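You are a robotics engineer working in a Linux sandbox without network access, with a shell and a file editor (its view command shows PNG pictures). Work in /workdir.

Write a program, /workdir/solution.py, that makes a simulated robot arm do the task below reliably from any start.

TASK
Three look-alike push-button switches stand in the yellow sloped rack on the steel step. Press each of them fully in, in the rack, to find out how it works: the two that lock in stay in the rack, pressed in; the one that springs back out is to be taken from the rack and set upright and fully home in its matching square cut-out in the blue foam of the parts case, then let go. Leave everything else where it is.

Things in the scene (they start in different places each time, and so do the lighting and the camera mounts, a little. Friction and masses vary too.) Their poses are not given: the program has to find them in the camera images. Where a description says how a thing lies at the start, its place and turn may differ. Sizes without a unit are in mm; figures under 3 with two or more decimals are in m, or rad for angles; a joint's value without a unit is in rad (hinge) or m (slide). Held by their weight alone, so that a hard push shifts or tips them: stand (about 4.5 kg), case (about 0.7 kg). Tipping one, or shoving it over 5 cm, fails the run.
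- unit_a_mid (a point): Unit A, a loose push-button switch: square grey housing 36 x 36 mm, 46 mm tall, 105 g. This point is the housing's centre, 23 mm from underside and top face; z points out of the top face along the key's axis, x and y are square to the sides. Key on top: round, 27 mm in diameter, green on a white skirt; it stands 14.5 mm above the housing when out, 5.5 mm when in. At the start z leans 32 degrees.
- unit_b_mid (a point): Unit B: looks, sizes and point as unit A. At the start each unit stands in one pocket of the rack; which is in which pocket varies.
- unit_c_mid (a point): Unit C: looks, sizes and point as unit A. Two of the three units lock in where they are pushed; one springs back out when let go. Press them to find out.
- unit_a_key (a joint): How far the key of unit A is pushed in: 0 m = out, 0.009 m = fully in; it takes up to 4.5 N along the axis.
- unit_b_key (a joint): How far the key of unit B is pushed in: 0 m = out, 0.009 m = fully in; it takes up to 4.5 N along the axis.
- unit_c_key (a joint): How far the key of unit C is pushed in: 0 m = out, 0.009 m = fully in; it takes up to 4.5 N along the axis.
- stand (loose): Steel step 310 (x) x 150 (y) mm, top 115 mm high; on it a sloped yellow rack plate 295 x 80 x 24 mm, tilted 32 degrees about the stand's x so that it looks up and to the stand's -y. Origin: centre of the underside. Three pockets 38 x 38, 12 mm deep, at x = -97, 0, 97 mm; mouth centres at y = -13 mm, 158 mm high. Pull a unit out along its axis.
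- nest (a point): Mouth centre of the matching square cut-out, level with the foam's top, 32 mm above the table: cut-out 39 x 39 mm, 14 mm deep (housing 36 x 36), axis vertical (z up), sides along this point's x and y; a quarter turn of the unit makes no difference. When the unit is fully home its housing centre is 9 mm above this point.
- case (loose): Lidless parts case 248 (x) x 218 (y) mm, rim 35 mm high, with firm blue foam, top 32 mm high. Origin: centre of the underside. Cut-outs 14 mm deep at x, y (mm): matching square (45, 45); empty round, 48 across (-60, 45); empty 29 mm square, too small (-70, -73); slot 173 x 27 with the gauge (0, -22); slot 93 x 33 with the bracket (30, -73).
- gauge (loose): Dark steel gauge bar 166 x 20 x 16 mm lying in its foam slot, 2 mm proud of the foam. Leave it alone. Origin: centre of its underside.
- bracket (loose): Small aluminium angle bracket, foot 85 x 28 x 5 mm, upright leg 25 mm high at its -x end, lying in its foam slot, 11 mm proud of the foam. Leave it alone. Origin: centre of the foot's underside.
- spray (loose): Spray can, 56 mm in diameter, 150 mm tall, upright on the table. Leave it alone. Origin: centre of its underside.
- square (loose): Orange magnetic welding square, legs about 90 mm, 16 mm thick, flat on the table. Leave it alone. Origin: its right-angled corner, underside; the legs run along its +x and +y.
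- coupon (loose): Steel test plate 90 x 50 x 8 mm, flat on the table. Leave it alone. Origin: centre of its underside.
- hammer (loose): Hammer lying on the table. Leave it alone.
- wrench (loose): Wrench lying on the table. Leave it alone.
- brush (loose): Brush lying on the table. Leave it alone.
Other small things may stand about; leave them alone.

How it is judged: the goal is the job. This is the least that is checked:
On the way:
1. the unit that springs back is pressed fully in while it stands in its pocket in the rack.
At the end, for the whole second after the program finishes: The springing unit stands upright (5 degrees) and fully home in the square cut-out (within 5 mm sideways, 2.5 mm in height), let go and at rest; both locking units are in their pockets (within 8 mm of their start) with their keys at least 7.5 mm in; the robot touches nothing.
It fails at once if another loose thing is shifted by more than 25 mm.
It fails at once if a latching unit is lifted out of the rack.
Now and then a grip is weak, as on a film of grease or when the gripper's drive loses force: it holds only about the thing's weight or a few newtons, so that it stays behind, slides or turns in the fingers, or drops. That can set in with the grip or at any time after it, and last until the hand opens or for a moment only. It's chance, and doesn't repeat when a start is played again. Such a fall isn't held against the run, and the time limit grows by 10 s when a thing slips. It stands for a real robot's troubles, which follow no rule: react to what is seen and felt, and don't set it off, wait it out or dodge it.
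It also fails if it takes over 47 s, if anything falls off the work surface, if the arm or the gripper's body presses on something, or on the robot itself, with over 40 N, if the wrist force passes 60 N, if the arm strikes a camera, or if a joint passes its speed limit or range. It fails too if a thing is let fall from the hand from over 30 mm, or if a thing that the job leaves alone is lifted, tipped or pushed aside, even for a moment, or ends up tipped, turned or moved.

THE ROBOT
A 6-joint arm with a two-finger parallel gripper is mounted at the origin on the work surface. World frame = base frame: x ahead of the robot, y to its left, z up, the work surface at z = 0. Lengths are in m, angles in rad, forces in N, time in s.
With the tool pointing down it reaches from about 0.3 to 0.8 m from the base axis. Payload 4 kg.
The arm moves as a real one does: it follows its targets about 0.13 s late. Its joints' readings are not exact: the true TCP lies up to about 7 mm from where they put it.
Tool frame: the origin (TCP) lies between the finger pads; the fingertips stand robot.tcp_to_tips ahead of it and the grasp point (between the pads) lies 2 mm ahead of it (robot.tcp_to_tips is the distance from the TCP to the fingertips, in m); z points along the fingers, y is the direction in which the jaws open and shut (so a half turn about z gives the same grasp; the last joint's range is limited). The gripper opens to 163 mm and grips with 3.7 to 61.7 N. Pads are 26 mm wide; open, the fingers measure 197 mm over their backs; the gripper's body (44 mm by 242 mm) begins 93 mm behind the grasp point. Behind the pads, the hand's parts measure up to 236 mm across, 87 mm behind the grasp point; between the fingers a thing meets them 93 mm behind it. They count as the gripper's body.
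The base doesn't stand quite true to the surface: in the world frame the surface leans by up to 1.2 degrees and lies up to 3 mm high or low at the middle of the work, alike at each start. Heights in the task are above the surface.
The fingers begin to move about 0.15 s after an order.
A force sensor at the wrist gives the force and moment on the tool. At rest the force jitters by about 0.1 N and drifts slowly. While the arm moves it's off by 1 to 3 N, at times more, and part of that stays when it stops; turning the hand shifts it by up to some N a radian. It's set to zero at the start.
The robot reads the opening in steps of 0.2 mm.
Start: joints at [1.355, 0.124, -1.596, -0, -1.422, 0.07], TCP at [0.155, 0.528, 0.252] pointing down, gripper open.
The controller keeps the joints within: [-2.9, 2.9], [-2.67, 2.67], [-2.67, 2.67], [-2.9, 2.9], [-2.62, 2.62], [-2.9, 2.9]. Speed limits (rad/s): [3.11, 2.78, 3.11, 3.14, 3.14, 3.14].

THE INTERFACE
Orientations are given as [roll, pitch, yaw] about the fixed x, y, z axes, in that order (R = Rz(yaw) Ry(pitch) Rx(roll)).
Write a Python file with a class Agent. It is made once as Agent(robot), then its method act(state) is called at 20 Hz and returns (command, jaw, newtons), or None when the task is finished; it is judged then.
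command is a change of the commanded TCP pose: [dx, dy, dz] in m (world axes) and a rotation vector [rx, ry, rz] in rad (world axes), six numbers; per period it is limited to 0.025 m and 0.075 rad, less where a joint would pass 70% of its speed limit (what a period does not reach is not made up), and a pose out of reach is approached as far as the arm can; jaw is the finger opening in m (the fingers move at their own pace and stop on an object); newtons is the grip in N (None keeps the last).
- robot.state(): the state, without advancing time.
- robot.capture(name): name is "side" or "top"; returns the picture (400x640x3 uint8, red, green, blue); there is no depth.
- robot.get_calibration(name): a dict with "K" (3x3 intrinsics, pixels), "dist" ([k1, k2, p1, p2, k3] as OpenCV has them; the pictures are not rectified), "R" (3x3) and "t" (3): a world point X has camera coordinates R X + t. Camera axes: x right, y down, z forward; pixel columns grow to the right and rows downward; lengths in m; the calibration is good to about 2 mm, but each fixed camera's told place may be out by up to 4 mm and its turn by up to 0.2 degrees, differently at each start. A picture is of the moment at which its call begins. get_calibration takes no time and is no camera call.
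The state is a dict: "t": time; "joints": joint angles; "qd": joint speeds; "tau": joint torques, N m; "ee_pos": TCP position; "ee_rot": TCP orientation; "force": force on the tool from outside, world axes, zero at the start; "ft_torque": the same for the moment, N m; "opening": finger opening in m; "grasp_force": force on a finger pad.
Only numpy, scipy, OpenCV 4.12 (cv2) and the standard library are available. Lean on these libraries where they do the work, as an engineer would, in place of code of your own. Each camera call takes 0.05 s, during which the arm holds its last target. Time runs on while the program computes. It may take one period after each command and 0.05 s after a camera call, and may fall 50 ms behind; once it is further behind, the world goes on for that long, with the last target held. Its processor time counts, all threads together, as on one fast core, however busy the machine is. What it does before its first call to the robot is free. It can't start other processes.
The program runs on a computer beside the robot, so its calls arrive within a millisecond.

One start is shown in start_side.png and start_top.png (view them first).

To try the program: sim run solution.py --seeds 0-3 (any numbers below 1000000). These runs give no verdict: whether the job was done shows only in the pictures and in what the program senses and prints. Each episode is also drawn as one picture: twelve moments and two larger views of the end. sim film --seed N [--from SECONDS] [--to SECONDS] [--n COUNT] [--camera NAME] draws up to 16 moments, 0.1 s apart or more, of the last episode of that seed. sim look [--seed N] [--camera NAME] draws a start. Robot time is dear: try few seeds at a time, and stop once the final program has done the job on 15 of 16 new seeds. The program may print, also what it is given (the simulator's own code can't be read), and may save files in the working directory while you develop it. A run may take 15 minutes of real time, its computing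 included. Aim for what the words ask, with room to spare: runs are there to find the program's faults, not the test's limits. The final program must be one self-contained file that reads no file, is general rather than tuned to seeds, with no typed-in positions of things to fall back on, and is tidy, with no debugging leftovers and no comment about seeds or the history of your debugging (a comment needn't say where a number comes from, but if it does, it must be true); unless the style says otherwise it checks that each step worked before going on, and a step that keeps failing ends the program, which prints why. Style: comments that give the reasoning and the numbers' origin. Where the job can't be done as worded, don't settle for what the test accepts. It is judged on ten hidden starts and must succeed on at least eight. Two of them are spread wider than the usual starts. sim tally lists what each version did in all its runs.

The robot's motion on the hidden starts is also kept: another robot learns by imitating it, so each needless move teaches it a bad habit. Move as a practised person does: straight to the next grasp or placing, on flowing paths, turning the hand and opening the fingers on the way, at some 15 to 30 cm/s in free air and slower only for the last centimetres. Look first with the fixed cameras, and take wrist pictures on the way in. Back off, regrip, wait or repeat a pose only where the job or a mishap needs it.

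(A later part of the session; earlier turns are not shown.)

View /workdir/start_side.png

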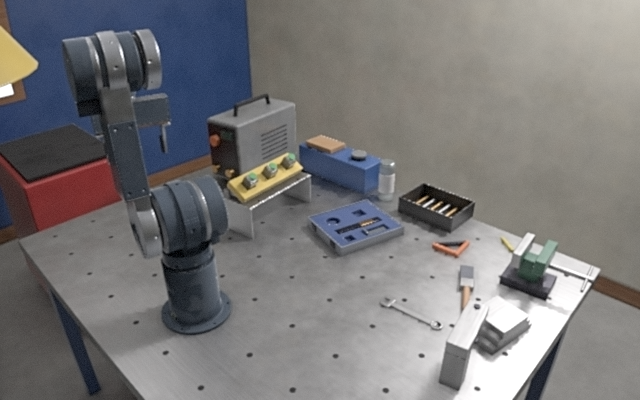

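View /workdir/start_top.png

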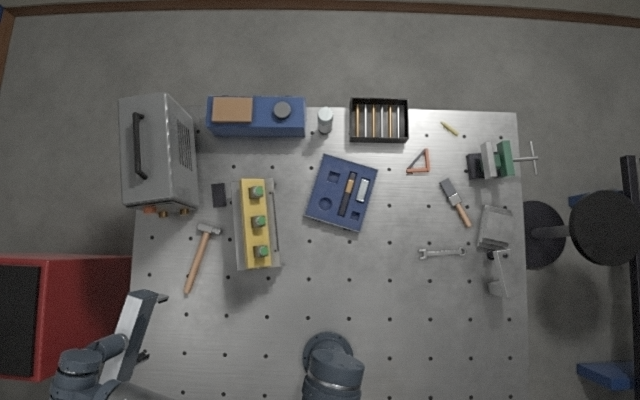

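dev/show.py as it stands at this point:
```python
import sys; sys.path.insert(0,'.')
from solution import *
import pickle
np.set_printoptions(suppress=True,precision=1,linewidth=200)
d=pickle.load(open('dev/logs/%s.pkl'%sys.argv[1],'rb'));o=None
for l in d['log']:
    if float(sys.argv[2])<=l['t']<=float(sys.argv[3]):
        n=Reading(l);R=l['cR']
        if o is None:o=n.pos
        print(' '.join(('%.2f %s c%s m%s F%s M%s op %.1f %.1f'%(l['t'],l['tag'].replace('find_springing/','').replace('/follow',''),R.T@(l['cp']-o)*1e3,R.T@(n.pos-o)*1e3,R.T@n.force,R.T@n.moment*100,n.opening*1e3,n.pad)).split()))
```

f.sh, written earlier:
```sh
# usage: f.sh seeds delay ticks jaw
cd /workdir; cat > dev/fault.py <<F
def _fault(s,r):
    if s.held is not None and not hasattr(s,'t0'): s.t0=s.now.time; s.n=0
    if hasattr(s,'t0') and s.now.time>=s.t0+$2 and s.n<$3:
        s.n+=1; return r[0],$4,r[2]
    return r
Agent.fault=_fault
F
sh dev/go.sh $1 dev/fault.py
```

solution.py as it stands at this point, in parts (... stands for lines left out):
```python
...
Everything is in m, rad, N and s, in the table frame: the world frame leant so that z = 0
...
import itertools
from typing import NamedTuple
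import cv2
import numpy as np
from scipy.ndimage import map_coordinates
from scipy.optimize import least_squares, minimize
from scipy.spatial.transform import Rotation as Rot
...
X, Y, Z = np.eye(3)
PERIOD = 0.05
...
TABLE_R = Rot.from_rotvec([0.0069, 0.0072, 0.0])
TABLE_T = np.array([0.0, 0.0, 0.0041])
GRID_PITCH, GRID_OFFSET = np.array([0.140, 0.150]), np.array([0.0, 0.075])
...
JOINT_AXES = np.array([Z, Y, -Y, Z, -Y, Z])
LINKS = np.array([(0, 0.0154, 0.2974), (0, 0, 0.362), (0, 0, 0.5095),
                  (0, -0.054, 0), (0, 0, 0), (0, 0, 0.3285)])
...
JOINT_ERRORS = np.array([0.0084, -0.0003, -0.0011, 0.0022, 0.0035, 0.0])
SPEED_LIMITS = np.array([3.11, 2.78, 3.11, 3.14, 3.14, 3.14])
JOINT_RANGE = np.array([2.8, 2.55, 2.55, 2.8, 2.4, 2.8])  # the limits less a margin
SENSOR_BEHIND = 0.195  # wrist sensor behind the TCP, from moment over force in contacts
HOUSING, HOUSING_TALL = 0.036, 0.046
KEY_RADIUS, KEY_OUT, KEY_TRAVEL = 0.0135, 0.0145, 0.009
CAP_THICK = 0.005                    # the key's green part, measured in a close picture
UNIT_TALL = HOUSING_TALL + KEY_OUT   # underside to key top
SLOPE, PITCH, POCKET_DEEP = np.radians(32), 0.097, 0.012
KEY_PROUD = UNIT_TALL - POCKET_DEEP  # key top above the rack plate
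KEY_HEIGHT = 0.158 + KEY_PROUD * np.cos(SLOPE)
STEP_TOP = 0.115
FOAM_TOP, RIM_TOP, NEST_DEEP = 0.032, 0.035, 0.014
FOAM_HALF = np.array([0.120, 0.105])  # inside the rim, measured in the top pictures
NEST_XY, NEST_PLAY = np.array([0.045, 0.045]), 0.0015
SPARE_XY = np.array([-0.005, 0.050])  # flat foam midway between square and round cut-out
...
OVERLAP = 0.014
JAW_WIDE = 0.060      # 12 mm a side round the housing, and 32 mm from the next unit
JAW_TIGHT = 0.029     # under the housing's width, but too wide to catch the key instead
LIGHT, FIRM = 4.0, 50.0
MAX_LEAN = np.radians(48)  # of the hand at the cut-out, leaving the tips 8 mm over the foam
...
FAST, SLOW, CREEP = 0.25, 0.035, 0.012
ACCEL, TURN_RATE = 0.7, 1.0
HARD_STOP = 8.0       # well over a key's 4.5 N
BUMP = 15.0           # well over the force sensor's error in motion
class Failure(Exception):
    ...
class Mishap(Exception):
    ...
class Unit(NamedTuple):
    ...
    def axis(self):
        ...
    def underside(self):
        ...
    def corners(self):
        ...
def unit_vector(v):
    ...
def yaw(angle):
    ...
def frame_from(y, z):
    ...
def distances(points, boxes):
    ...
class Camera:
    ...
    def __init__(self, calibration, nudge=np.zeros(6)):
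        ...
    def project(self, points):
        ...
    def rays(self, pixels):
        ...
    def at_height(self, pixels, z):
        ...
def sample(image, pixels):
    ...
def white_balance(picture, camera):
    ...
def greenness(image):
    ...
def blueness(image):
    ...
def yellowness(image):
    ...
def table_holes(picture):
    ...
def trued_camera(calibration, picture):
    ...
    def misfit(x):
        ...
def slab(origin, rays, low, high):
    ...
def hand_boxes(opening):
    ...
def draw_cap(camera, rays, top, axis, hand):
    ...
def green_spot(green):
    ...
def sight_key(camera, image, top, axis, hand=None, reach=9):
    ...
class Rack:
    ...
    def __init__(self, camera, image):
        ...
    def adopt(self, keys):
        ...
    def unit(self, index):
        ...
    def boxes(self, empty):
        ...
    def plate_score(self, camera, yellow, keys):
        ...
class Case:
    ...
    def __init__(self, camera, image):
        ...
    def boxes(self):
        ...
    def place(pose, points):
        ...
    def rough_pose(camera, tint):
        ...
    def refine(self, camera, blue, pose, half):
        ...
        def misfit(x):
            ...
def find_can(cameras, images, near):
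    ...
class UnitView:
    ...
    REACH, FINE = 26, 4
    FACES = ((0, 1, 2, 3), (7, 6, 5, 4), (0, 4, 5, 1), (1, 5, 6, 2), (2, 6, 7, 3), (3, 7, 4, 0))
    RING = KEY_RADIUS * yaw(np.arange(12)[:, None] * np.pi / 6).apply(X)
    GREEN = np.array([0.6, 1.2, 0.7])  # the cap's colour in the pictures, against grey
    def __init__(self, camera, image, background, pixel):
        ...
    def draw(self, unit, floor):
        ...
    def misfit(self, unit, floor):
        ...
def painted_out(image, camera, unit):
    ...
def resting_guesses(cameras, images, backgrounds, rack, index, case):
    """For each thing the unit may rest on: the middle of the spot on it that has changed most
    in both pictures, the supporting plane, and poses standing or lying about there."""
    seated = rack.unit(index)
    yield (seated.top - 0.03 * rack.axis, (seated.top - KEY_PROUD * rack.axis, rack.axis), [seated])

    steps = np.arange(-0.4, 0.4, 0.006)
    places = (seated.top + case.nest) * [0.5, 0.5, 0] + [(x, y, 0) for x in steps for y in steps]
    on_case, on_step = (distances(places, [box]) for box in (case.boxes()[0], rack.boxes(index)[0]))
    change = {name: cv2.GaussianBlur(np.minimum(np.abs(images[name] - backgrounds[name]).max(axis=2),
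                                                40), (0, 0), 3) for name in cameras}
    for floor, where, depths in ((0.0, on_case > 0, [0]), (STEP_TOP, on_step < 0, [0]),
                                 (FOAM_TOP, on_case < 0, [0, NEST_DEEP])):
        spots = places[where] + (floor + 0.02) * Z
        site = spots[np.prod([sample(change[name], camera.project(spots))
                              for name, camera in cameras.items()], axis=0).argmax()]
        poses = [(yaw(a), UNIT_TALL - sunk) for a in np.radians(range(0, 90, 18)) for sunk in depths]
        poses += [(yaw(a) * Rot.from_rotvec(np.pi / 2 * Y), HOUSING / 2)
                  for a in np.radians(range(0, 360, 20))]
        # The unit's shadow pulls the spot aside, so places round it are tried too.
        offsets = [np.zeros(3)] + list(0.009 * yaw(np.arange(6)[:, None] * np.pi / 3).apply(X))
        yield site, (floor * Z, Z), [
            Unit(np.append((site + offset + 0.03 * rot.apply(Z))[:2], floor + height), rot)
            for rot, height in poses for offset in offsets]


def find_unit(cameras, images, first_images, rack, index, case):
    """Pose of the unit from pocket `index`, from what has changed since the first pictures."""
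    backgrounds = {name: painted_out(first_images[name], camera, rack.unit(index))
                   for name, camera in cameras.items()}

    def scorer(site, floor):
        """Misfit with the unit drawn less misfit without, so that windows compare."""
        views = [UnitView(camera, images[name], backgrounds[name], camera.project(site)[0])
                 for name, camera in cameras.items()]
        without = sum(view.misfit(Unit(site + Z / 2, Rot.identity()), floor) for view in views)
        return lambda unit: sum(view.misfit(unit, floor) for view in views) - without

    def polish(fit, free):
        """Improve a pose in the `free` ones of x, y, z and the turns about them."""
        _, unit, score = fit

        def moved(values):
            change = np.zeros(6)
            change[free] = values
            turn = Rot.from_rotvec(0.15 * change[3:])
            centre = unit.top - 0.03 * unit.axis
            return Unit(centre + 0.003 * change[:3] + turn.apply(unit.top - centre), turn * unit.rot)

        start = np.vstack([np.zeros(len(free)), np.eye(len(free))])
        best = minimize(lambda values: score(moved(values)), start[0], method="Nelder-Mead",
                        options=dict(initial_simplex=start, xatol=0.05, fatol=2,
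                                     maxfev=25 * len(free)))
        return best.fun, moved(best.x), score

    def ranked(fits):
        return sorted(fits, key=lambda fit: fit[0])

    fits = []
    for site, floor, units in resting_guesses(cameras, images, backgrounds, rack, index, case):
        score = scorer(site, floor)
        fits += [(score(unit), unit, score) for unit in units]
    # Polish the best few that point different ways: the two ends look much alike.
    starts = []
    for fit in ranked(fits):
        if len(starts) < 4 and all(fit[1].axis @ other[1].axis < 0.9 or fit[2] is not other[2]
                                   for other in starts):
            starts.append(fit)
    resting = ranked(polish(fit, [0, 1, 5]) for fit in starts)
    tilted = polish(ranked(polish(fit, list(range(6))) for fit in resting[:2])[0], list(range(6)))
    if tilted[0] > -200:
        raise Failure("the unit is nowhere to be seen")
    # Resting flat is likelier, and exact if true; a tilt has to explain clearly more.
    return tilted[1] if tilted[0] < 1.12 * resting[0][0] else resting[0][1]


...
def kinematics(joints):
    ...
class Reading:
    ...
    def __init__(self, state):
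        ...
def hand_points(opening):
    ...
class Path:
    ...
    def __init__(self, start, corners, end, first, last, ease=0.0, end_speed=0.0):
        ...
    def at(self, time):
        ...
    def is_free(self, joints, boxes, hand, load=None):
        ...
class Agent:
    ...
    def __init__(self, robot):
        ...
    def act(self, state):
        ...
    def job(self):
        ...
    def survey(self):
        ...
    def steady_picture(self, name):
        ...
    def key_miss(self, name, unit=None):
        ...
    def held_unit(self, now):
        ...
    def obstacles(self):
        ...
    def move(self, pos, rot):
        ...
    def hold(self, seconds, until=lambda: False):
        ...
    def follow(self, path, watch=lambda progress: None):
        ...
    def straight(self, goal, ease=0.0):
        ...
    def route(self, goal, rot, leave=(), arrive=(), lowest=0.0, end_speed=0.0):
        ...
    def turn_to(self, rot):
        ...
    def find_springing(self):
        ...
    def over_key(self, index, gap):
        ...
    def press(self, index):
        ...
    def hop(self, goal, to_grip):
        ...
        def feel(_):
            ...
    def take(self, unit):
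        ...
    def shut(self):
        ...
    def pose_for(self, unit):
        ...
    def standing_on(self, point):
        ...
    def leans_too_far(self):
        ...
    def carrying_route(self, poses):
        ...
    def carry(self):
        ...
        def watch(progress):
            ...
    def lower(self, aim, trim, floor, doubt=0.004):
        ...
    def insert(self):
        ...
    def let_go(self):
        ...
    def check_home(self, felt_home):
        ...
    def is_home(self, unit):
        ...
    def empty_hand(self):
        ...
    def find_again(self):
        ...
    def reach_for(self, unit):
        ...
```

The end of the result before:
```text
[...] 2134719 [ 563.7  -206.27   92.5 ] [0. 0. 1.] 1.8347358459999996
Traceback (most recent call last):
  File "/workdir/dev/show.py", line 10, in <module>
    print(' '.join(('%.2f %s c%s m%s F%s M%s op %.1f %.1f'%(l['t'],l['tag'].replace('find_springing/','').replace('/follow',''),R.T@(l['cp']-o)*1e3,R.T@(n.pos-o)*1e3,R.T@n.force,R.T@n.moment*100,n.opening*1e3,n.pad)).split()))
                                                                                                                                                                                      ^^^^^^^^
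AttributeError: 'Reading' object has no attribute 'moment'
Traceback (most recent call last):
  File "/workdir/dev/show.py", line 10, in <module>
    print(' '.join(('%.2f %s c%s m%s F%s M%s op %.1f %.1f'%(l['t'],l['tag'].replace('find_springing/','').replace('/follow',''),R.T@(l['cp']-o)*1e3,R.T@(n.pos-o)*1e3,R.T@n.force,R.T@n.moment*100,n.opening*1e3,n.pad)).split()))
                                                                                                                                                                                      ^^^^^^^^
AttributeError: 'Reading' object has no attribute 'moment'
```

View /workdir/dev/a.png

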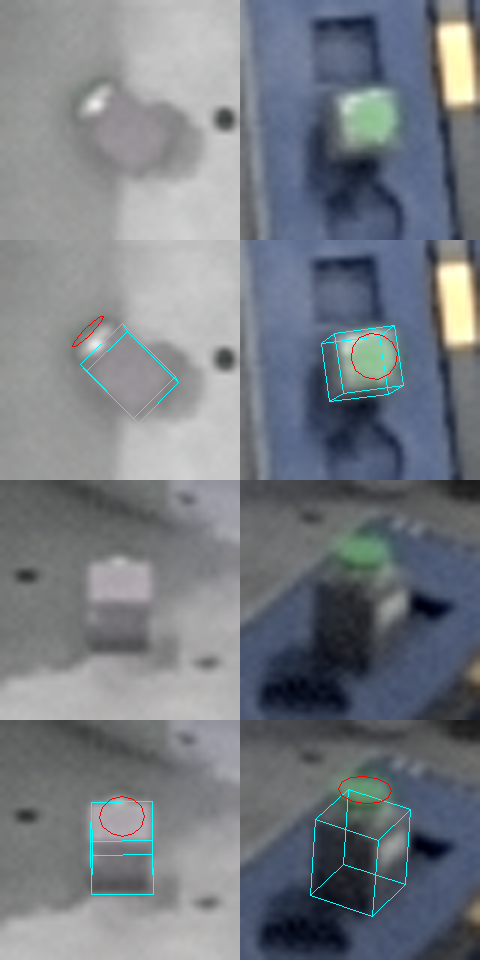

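```bash
cd /workdir; sed -i 's/n.moment/n.load[3:]/' dev/show.py; python3 dev/show.py 2134719 9.9 10.4;python3 dev/show.py 2134719 14.3 15.1; sh dev/f.sh 13 1.1 4 0.045; sh dev/f.sh 15 1.7 4 0.045;  sh dev/f.sh 16 0.35 4 0.045
```

```text
9.90 carry c[-21. -0.3 -19.8] m[0. 0. 0.] F[-0.5 -1. 3.3] M[ 1.3 -52.7 -0.3] op 35.7 50.0
9.95 carry c[-31. 0. -25.5] m[-3.8 0.6 -7.8] F[-0.9 0.1 2.4] M[ -1.3 -51. 1.5] op 35.7 50.0
10.00 carry c[-42.1 0.6 -31.4] m[ -9.5 1.2 -14.9] F[-0.5 0.4 1. ] M[ -1.2 -49.4 1. ] op 35.7 50.0
10.05 carry c[-53.5 1.5 -36.8] m[-17.4 1.6 -20.8] F[-0.8 0. 2. ] M[ -0.8 -49.3 1.2] op 35.7 50.0
10.10 carry c[-65.1 2.5 -41.8] m[-27.4 1.7 -25.5] F[-0.2 1.3 -0.4] M[ -0.8 -37.9 0.6] op 36.2 0.0
10.15 carry c[-88.1 5.1 -49.9] m[-39.5 2.2 -28.8] F[-0.1 0.7 0.6] M[ -2.7 -50.8 -0.1] op 35.5 50.0
10.25 carry c[-101.4 6.8 -53.4] m[-61.3 3.9 -35.4] F[ 0. -0.2 1.5] M[ -3.9 -53.9 0.7] op 35.5 50.0
10.30 carry c[-113.9 8.6 -56. ] m[-71.7 4.8 -37.4] F[1.9 1. 3. ] M[ -2.3 -39.5 1.6] op 35.5 50.0
10.35 carry c[-126.7 10.5 -58. ] m[-85.1 6. -40.5] F[-0.3 -0. 2.6] M[ -0.5 -50.1 1.2] op 35.5 50.0
10.40 carry c[-139.7 12.6 -59.2] m[-99. 7.8 -43.6] F[-1. -0. 0.2] M[ -2.9 -50.4 0.7] op 35.5 50.0
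14.32 empty_hand/lower/lower c[-0.6 -0.4 3.2] m[0. 0. 0.] F[ 0.3 -0.6 -1.4] M[15.7 1.8 -1.2] op 35.8 18.6
14.37 empty_hand/lower/lower c[-0.7 -0.4 3.8] m[-0. 0.1 0.5] F[ 0.4 -0.3 -1.7] M[16.3 0.1 0.1] op 35.8 18.6
14.42 empty_hand/lower/lower c[-0.7 -0.5 4.4] m[-0. 0.1 1.1] F[ 0.2 -0.1 -1.7] M[12.3 -0.1 1.1] op 35.8 18.6
14.47 empty_hand/lower/lower c[-0.8 -0.6 5. ] m[-0.1 0.1 1.8] F[ 0.2 -0.6 -1.7] M[ 8. 0.1 -0.9] op 35.8 18.6
14.52 empty_hand/lower/lower c[-0.8 -0.6 5.6] m[-0.1 0.1 2.5] F[-0.1 -0.2 -1.5] M[ 0.1 -0.3 1.4] op 35.8 18.6
14.57 empty_hand/lower/lower c[-0.9 -0.7 6.2] m[-0. 0.1 3.1] F[-0.2 0.1 -1.4] M[-5.5 1.1 1.1] op 35.8 18.6
14.62 empty_hand/lower/lower c[-0.9 -0.7 6.8] m[-0.1 0.1 3.7] F[-0. 0.6 -1.4] M[-8.4 -0.4 1. ] op 35.8 18.6
14.67 empty_hand/lower/lower c[-1. -0.8 7.4] m[-0. 0. 4.3] F[-0.1 0.6 -1.8] M[-11.7 0.4 -0.5] op 35.8 18.6
14.72 empty_hand/lower/lower c[-1. -0.8 8. ] m[-0. -0. 5.] F[-0.2 0.7 -1.7] M[-14.7 -0. 0.3] op 35.8 18.6
14.77 empty_hand/lower/lower c[-1. -0.8 8.6] m[-0. -0.1 5.6] F[-0.2 0.7 -1.6] M[-11.9 -0.9 -0.2] op 35.8 18.6
14.82 empty_hand/lower/lower c[-1. -0.8 9.2] m[ 0. -0.1 6.2] F[ 0.1 1.1 -2. ] M[-12.5 1.3 0.2] op 35.8 18.6
14.87 empty_hand/lower/lower c[-1. -0.8 9.8] m[ 0. -0.2 6.8] F[-0.2 1. -1.7] M[-10.9 -0.5 -0.7] op 35.8 18.6
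14.92 empty_hand/let_go c[-1. -0.8 9.8] m[ 0. -0.1 7.2] F[ 2.7 -1.4 -16.9] M[48. 52.9 1.3] op 35.7 50.0
14.97 empty_hand/let_go c[-1. -0.8 9.8] m[-0. -0.1 7.6] F[ 0.7 -1.4 -8.2] M[34.8 9.3 0.1] op 36.0 4.0
15.02 empty_hand/let_go c[-1. -0.8 9.8] m[-0. -0.1 7.9] F[ 0. -1.4 -8.1] M[31. 3.2 0.9] op 36.0 4.0
15.07 empty_hand/let_go c[-1. -0.8 9.8] m[-0. -0.1 8.1] F[ 0.1 -1. -8. ] M[31.2 3.5 0.8] op 36.0 4.0
seed 13: ran (18.82 s, 2.52 s of it while the program computed)
  peaks (forces smoothed over 0.04 s; joint_speed as a share of its limit): {'wrist_N': 22.32, 'joint_speed': 0.44}
  printed:
    At 10.7 s: the unit has left the fingers.
      found [520. 171.  18.] [0.58 0.81 0.  ] 2.0s
    Stopped: the unit lies where the hand cannot get at it
    shut@8.6 carry@9.1 empty_hand@10.7 find_again@11.2 | t-
    log 2143877 peak find_springing/hop 3.4 cpu 2.111 q6 1.7
seed 13 drawn, picture: /workdir/pics/film_36_13.png
1 run
seed 15: stopped at 57.00 s: out of time (57.0 s, 5.45 s of it while the program computed)
  peaks (forces smoothed over 0.04 s; joint_speed as a share of its limit): {'wrist_N': 31.01, 'joint_speed': 0.52}
  printed:
    At 11.3 s: the unit has left the fingers.
      found [644. -39.  50.] [-0.21 -0.98  0.  ] 2.0s
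    At 27.6 s: on the cut-out's edge; moving over.
    At 28.5 s: on the cut-out's edge; moving over.
    At 29.3 s: on the cut-out's edge; moving over.
    At 30.2 s: on the cut-out's edge; moving over.
    At 30.5 s: the unit does not go into the cut-out.
      found [562.  26.  50.] [0.5  0.87 0.  ] 2.0s
    At 46.1 s: the unit is held too far aslant to be stood up.
      found [578.  19.  50.] [0.69 0.72 0.  ] 1.9s
seed 15 drawn, picture: /workdir/pics/film_37_15.png
1 run
seed 16: ran (18.01 s, 2.21 s of it while the program computed)
  peaks (forces smoothed over 0.04 s; joint_speed as a share of its limit): {'wrist_N': 18.14, 'joint_speed': 0.48}
  printed:
    At 10.5 s: the unit has left the fingers.
      found [768.  -4.  18.] [0.79 0.61 0.  ] 1.7s
    Stopped: the unit lies where the hand cannot get at it
    shut@9.1 carry@9.6 empty_hand@10.5 find_again@10.9 |
    log 2151548 peak find_springing/hop 3.9 cpu 1.869 q6 2.0
seed 16 drawn, picture: /workdir/pics/film_38_16.png
1 run
```

View /workdir/pics/film_37_15.png

View /workdir/pics/film_38_16.png

```bash
cd /workdir; sim film --seed 15 --from 20 --to 35 --n 16; sim film --seed 16 --from 9.6 --to 11.1 --n 16 --camera top
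```

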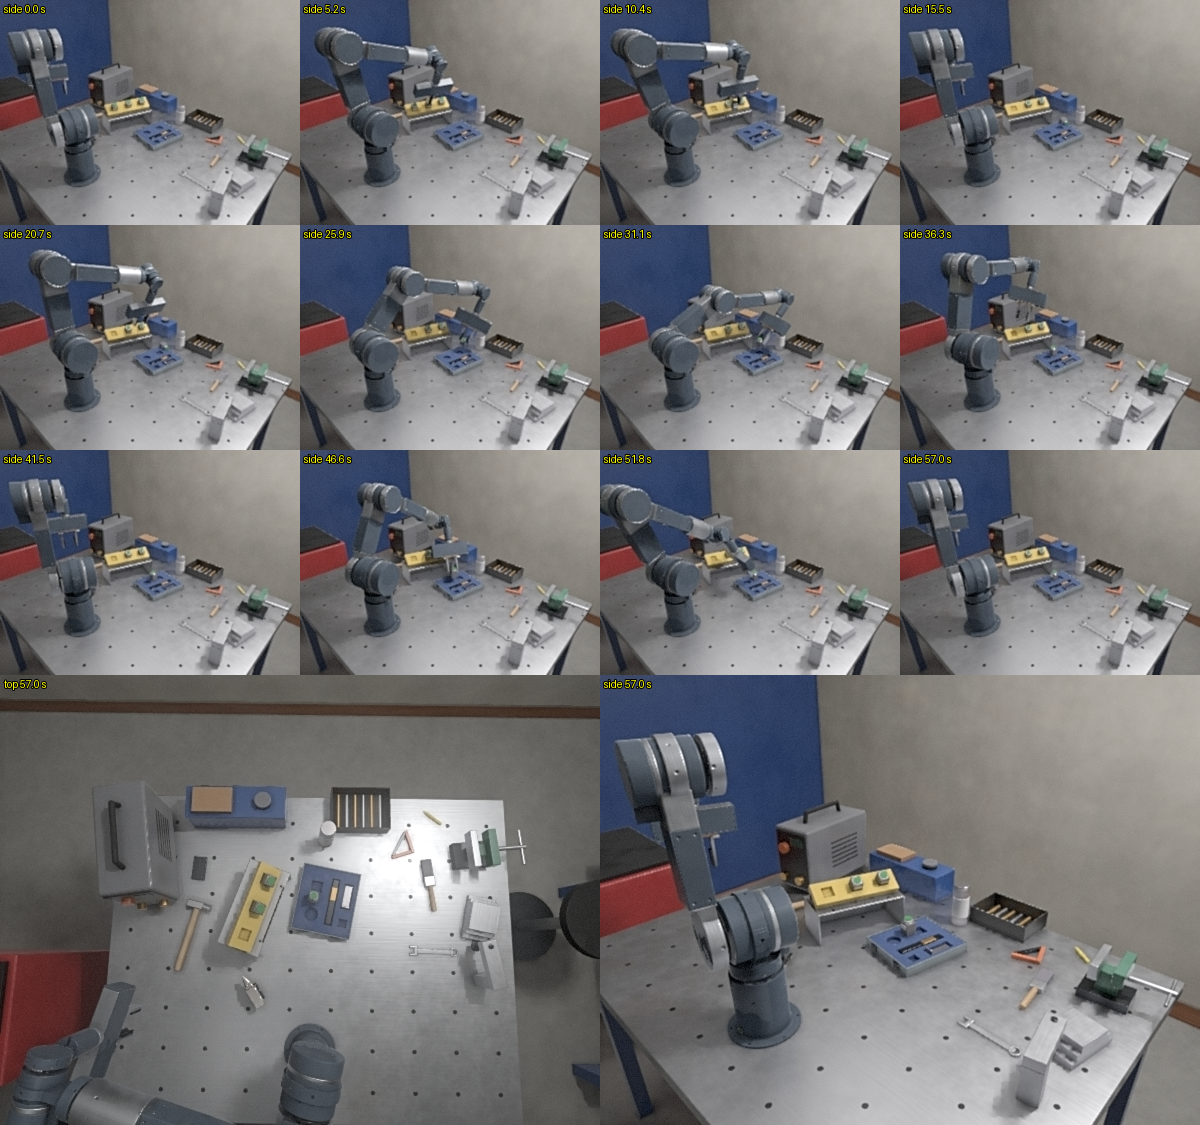

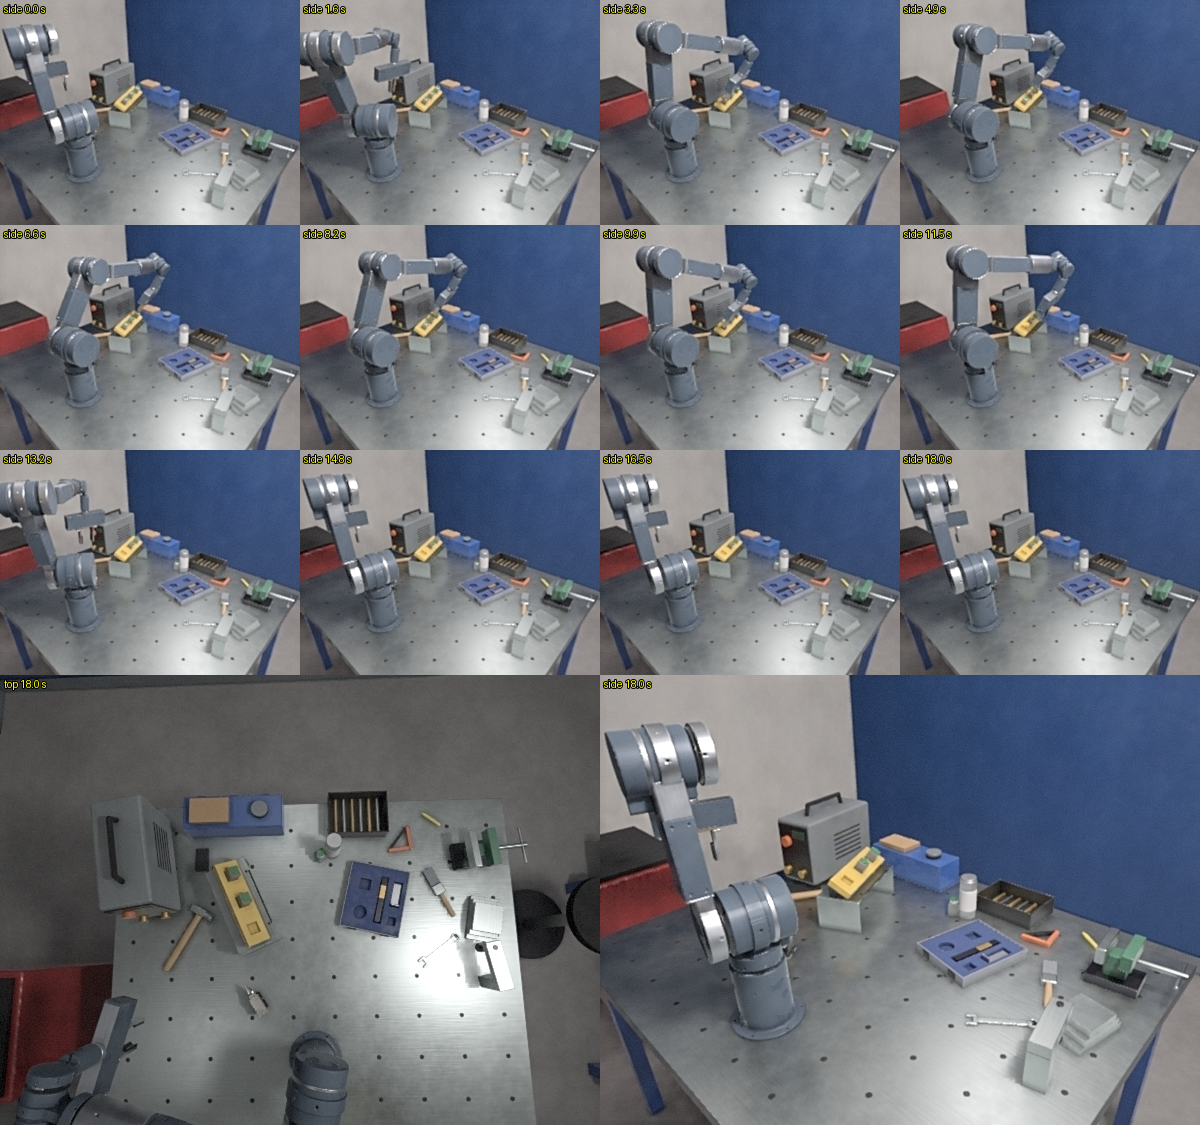

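```text
picture: /workdir/pics/part_0_15.png
picture: /workdir/pics/part_1_16.png
```

View /workdir/pics/part_0_15.png

```bash
cd /workdir; python3 dev/show.py 2134719 10.4 15 | awk '{print $1,$(NF-1),$NF}' | tr '\n' ';'; python3 - <<'E'
s=open('solution.py').read()
s=s.replace('''    for floor, where, depths in (''','''    green = cv2.GaussianBlur(greenness(images["top"]) - greenness(backgrounds["top"]), (0, 0), 1.5)
    for floor, where, depths in (''')
a=s.index("        poses = [(yaw(a), UNIT_TALL - sunk)");b=s.index("def find_unit(")
s=s[:a]+'''        # A standing unit shows the top camera its cap, which places it well.
        around = spots[np.linalg.norm(spots - site, axis=1) < 0.05]
        pixels = cameras["top"].project(around + 0.03 * Z)
        cap = pixels[sample(green, pixels).argmax()]
        for depth in depths:
            top = cameras["top"].at_height(cap, floor - depth + UNIT_TALL)[0]
            yield site, (floor * Z, Z), [Unit(top, yaw(a)) for a in np.radians(range(0, 90, 15))]
        # A lying one's shadow pulls the spot aside, so places round it are tried too.
        offsets = [np.zeros(3)] + list(0.009 * yaw(np.arange(6)[:, None] * np.pi / 3).apply(X))
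        for quarter in np.radians(np.arange(0, 360, 22.5)).reshape(4, 4):
            rots = [yaw(a) * Rot.from_rotvec(np.pi / 2 * Y) for a in quarter]
            yield site, (floor * Z, Z), [
                Unit(np.append((site + offset + 0.03 * rot.apply(Z))[:2], floor + HOUSING / 2), rot)
                for rot in rots for offset in offsets]


'''+s[b:]
s=s.replace('''"""For each thing the unit may rest on: the middle of the spot on it that has changed most
    in both pictures, the supporting plane, and poses standing or lying about there."""''','''"""Families of likely poses, as (site, supporting plane, poses). On table, step and foam
    the site is the spot that has changed most in both pictures."""''')
a=s.index("        fits += [(score(unit), unit, score)");b=s.index("    tilted = polish(ranked")
s=s[:a]+'''        fits.append(ranked((score(unit), unit, score) for unit in units)[0])
    resting = ranked(polish(fit, [0, 1, 5]) for fit in ranked(fits)[:5])
'''+s[b:]
open('solution.py','w').write(s)
E
echo; python3 dev/fit.py 2131556 2134719 2143877 2151548; mv dev/a.png dev/b.png
```

View /workdir/dev/b.png

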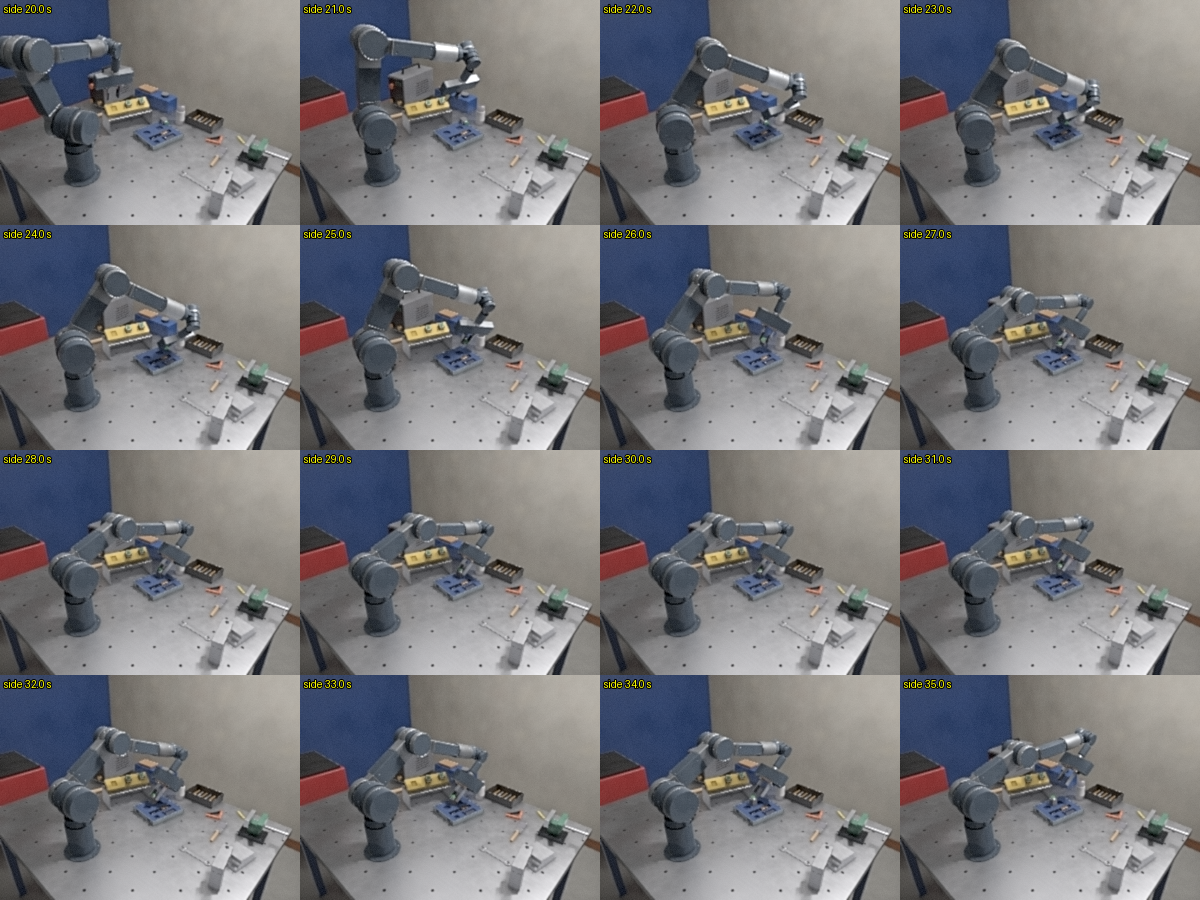

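```text
10.40 35.5 50.0;10.45 35.5 50.0;10.50 35.5 50.0;10.55 35.5 50.0;10.60 35.5 50.0;10.65 35.5 50.0;10.70 35.5 50.0;10.75 35.5 50.0;10.80 35.5 50.0;10.85 35.5 50.0;10.90 35.5 50.0;10.95 35.5 50.0;11.00 35.5 50.0;11.05 35.5 50.0;11.10 35.5 50.0;11.25 35.5 50.0;11.30 35.5 50.0;11.35 35.5 50.0;11.40 35.5 50.0;11.45 35.5 50.0;11.57 35.5 50.0;11.62 35.5 50.0;11.67 35.5 50.0;11.72 35.5 50.0;11.77 35.5 50.0;11.82 35.7 23.7;11.87 35.8 19.2;11.92 35.8 18.7;11.97 35.8 18.6;12.02 35.8 18.6;12.07 35.8 18.6;12.12 35.8 18.6;12.17 35.8 18.6;12.22 35.8 18.6;12.27 35.8 18.6;12.32 35.8 18.6;12.37 35.8 18.6;12.42 35.8 18.6;12.47 35.8 18.6;12.52 35.8 18.6;12.57 35.8 18.6;12.62 35.8 18.6;12.67 35.8 18.6;12.72 35.8 18.6;12.77 35.8 18.6;12.82 35.8 18.6;12.87 35.8 18.6;12.92 35.8 18.6;12.97 35.8 18.6;13.02 35.8 18.6;13.07 35.8 18.6;13.12 35.8 18.6;13.17 35.8 18.6;13.22 35.8 18.6;13.27 35.8 18.6;13.32 35.8 18.6;13.37 35.8 18.6;13.42 35.8 18.6;13.47 35.8 18.6;13.52 35.8 18.6;13.57 35.8 18.6;13.62 35.8 18.6;13.67 35.8 18.6;13.72 35.8 18.6;13.77 35.8 18.6;13.82 35.8 18.6;13.87 35.8 18.6;13.92 35.8 18.6;13.97 35.8 18.6;14.02 35.8 18.6;14.07 35.8 18.6;14.12 35.8 18.6;14.17 35.8 18.6;14.22 35.8 18.6;14.27 35.8 18.6;14.32 35.8 18.6;14.37 35.8 18.6;14.42 35.8 18.6;14.47 35.8 18.6;14.52 35.8 18.6;14.57 35.8 18.6;14.62 35.8 18.6;14.67 35.8 18.6;14.72 35.8 18.6;14.77 35.8 18.6;14.82 35.8 18.6;14.87 35.8 18.6;14.92 35.7 50.0;14.97 36.0 4.0;
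[(-12642, array([0.7, 0.7, 0. ])), (-11244, array([-0.3,  1. ,  0. ])), (-10374, array([ 0.7, -0.7,  0. ])), (-9304, array([-0.7, -0.7,  0. ])), (-2367, array([0., 0., 1.]))] -12745 [0.72 0.7  0.05]
2131556 [575.77 159.14  18.  ] [0.72 0.7  0.  ] 1.8232350720000001
[(-5452, array([0., 0., 1.])), (-3311, array([0., 0., 1.])), (-3058, array([1. , 0.2, 0. ])), (-3058, array([1. , 0.3, 0. ])), (-2999, array([-1. , -0.2,  0. ]))] -5529 [-0.03  0.07  1.  ]
2134719 [ 563.65 -206.05   92.5 ] [0. 0. 1.] 1.9138218659999997
[(-11973, array([0.6, 0.8, 0. ])), (-10821, array([-0.4,  0.9,  0. ])), (-9740, array([ 0.7, -0.7,  0. ])), (-9229, array([-0.6, -0.8,  0. ])), (-2702, array([0., 0., 1.]))] -12446 [ 0.59  0.81 -0.01]
2143877 [512.52 157.81  18.  ] [0.59 0.8  0.  ] 1.8594993850000003
[(-5999, array([0.8, 0.6, 0. ])), (-5989, array([0.8, 0.6, 0. ])), (-5884, array([0., 0., 1.])), (-3862, array([-0.6,  0.8,  0. ])), (-3726, array([-0.6,  0.8,  0. ]))] -6267 [0.78 0.62 0.07]
2151548 [766.91  -4.04  18.  ] [0.78 0.62 0.  ] 1.8609551560000002
```

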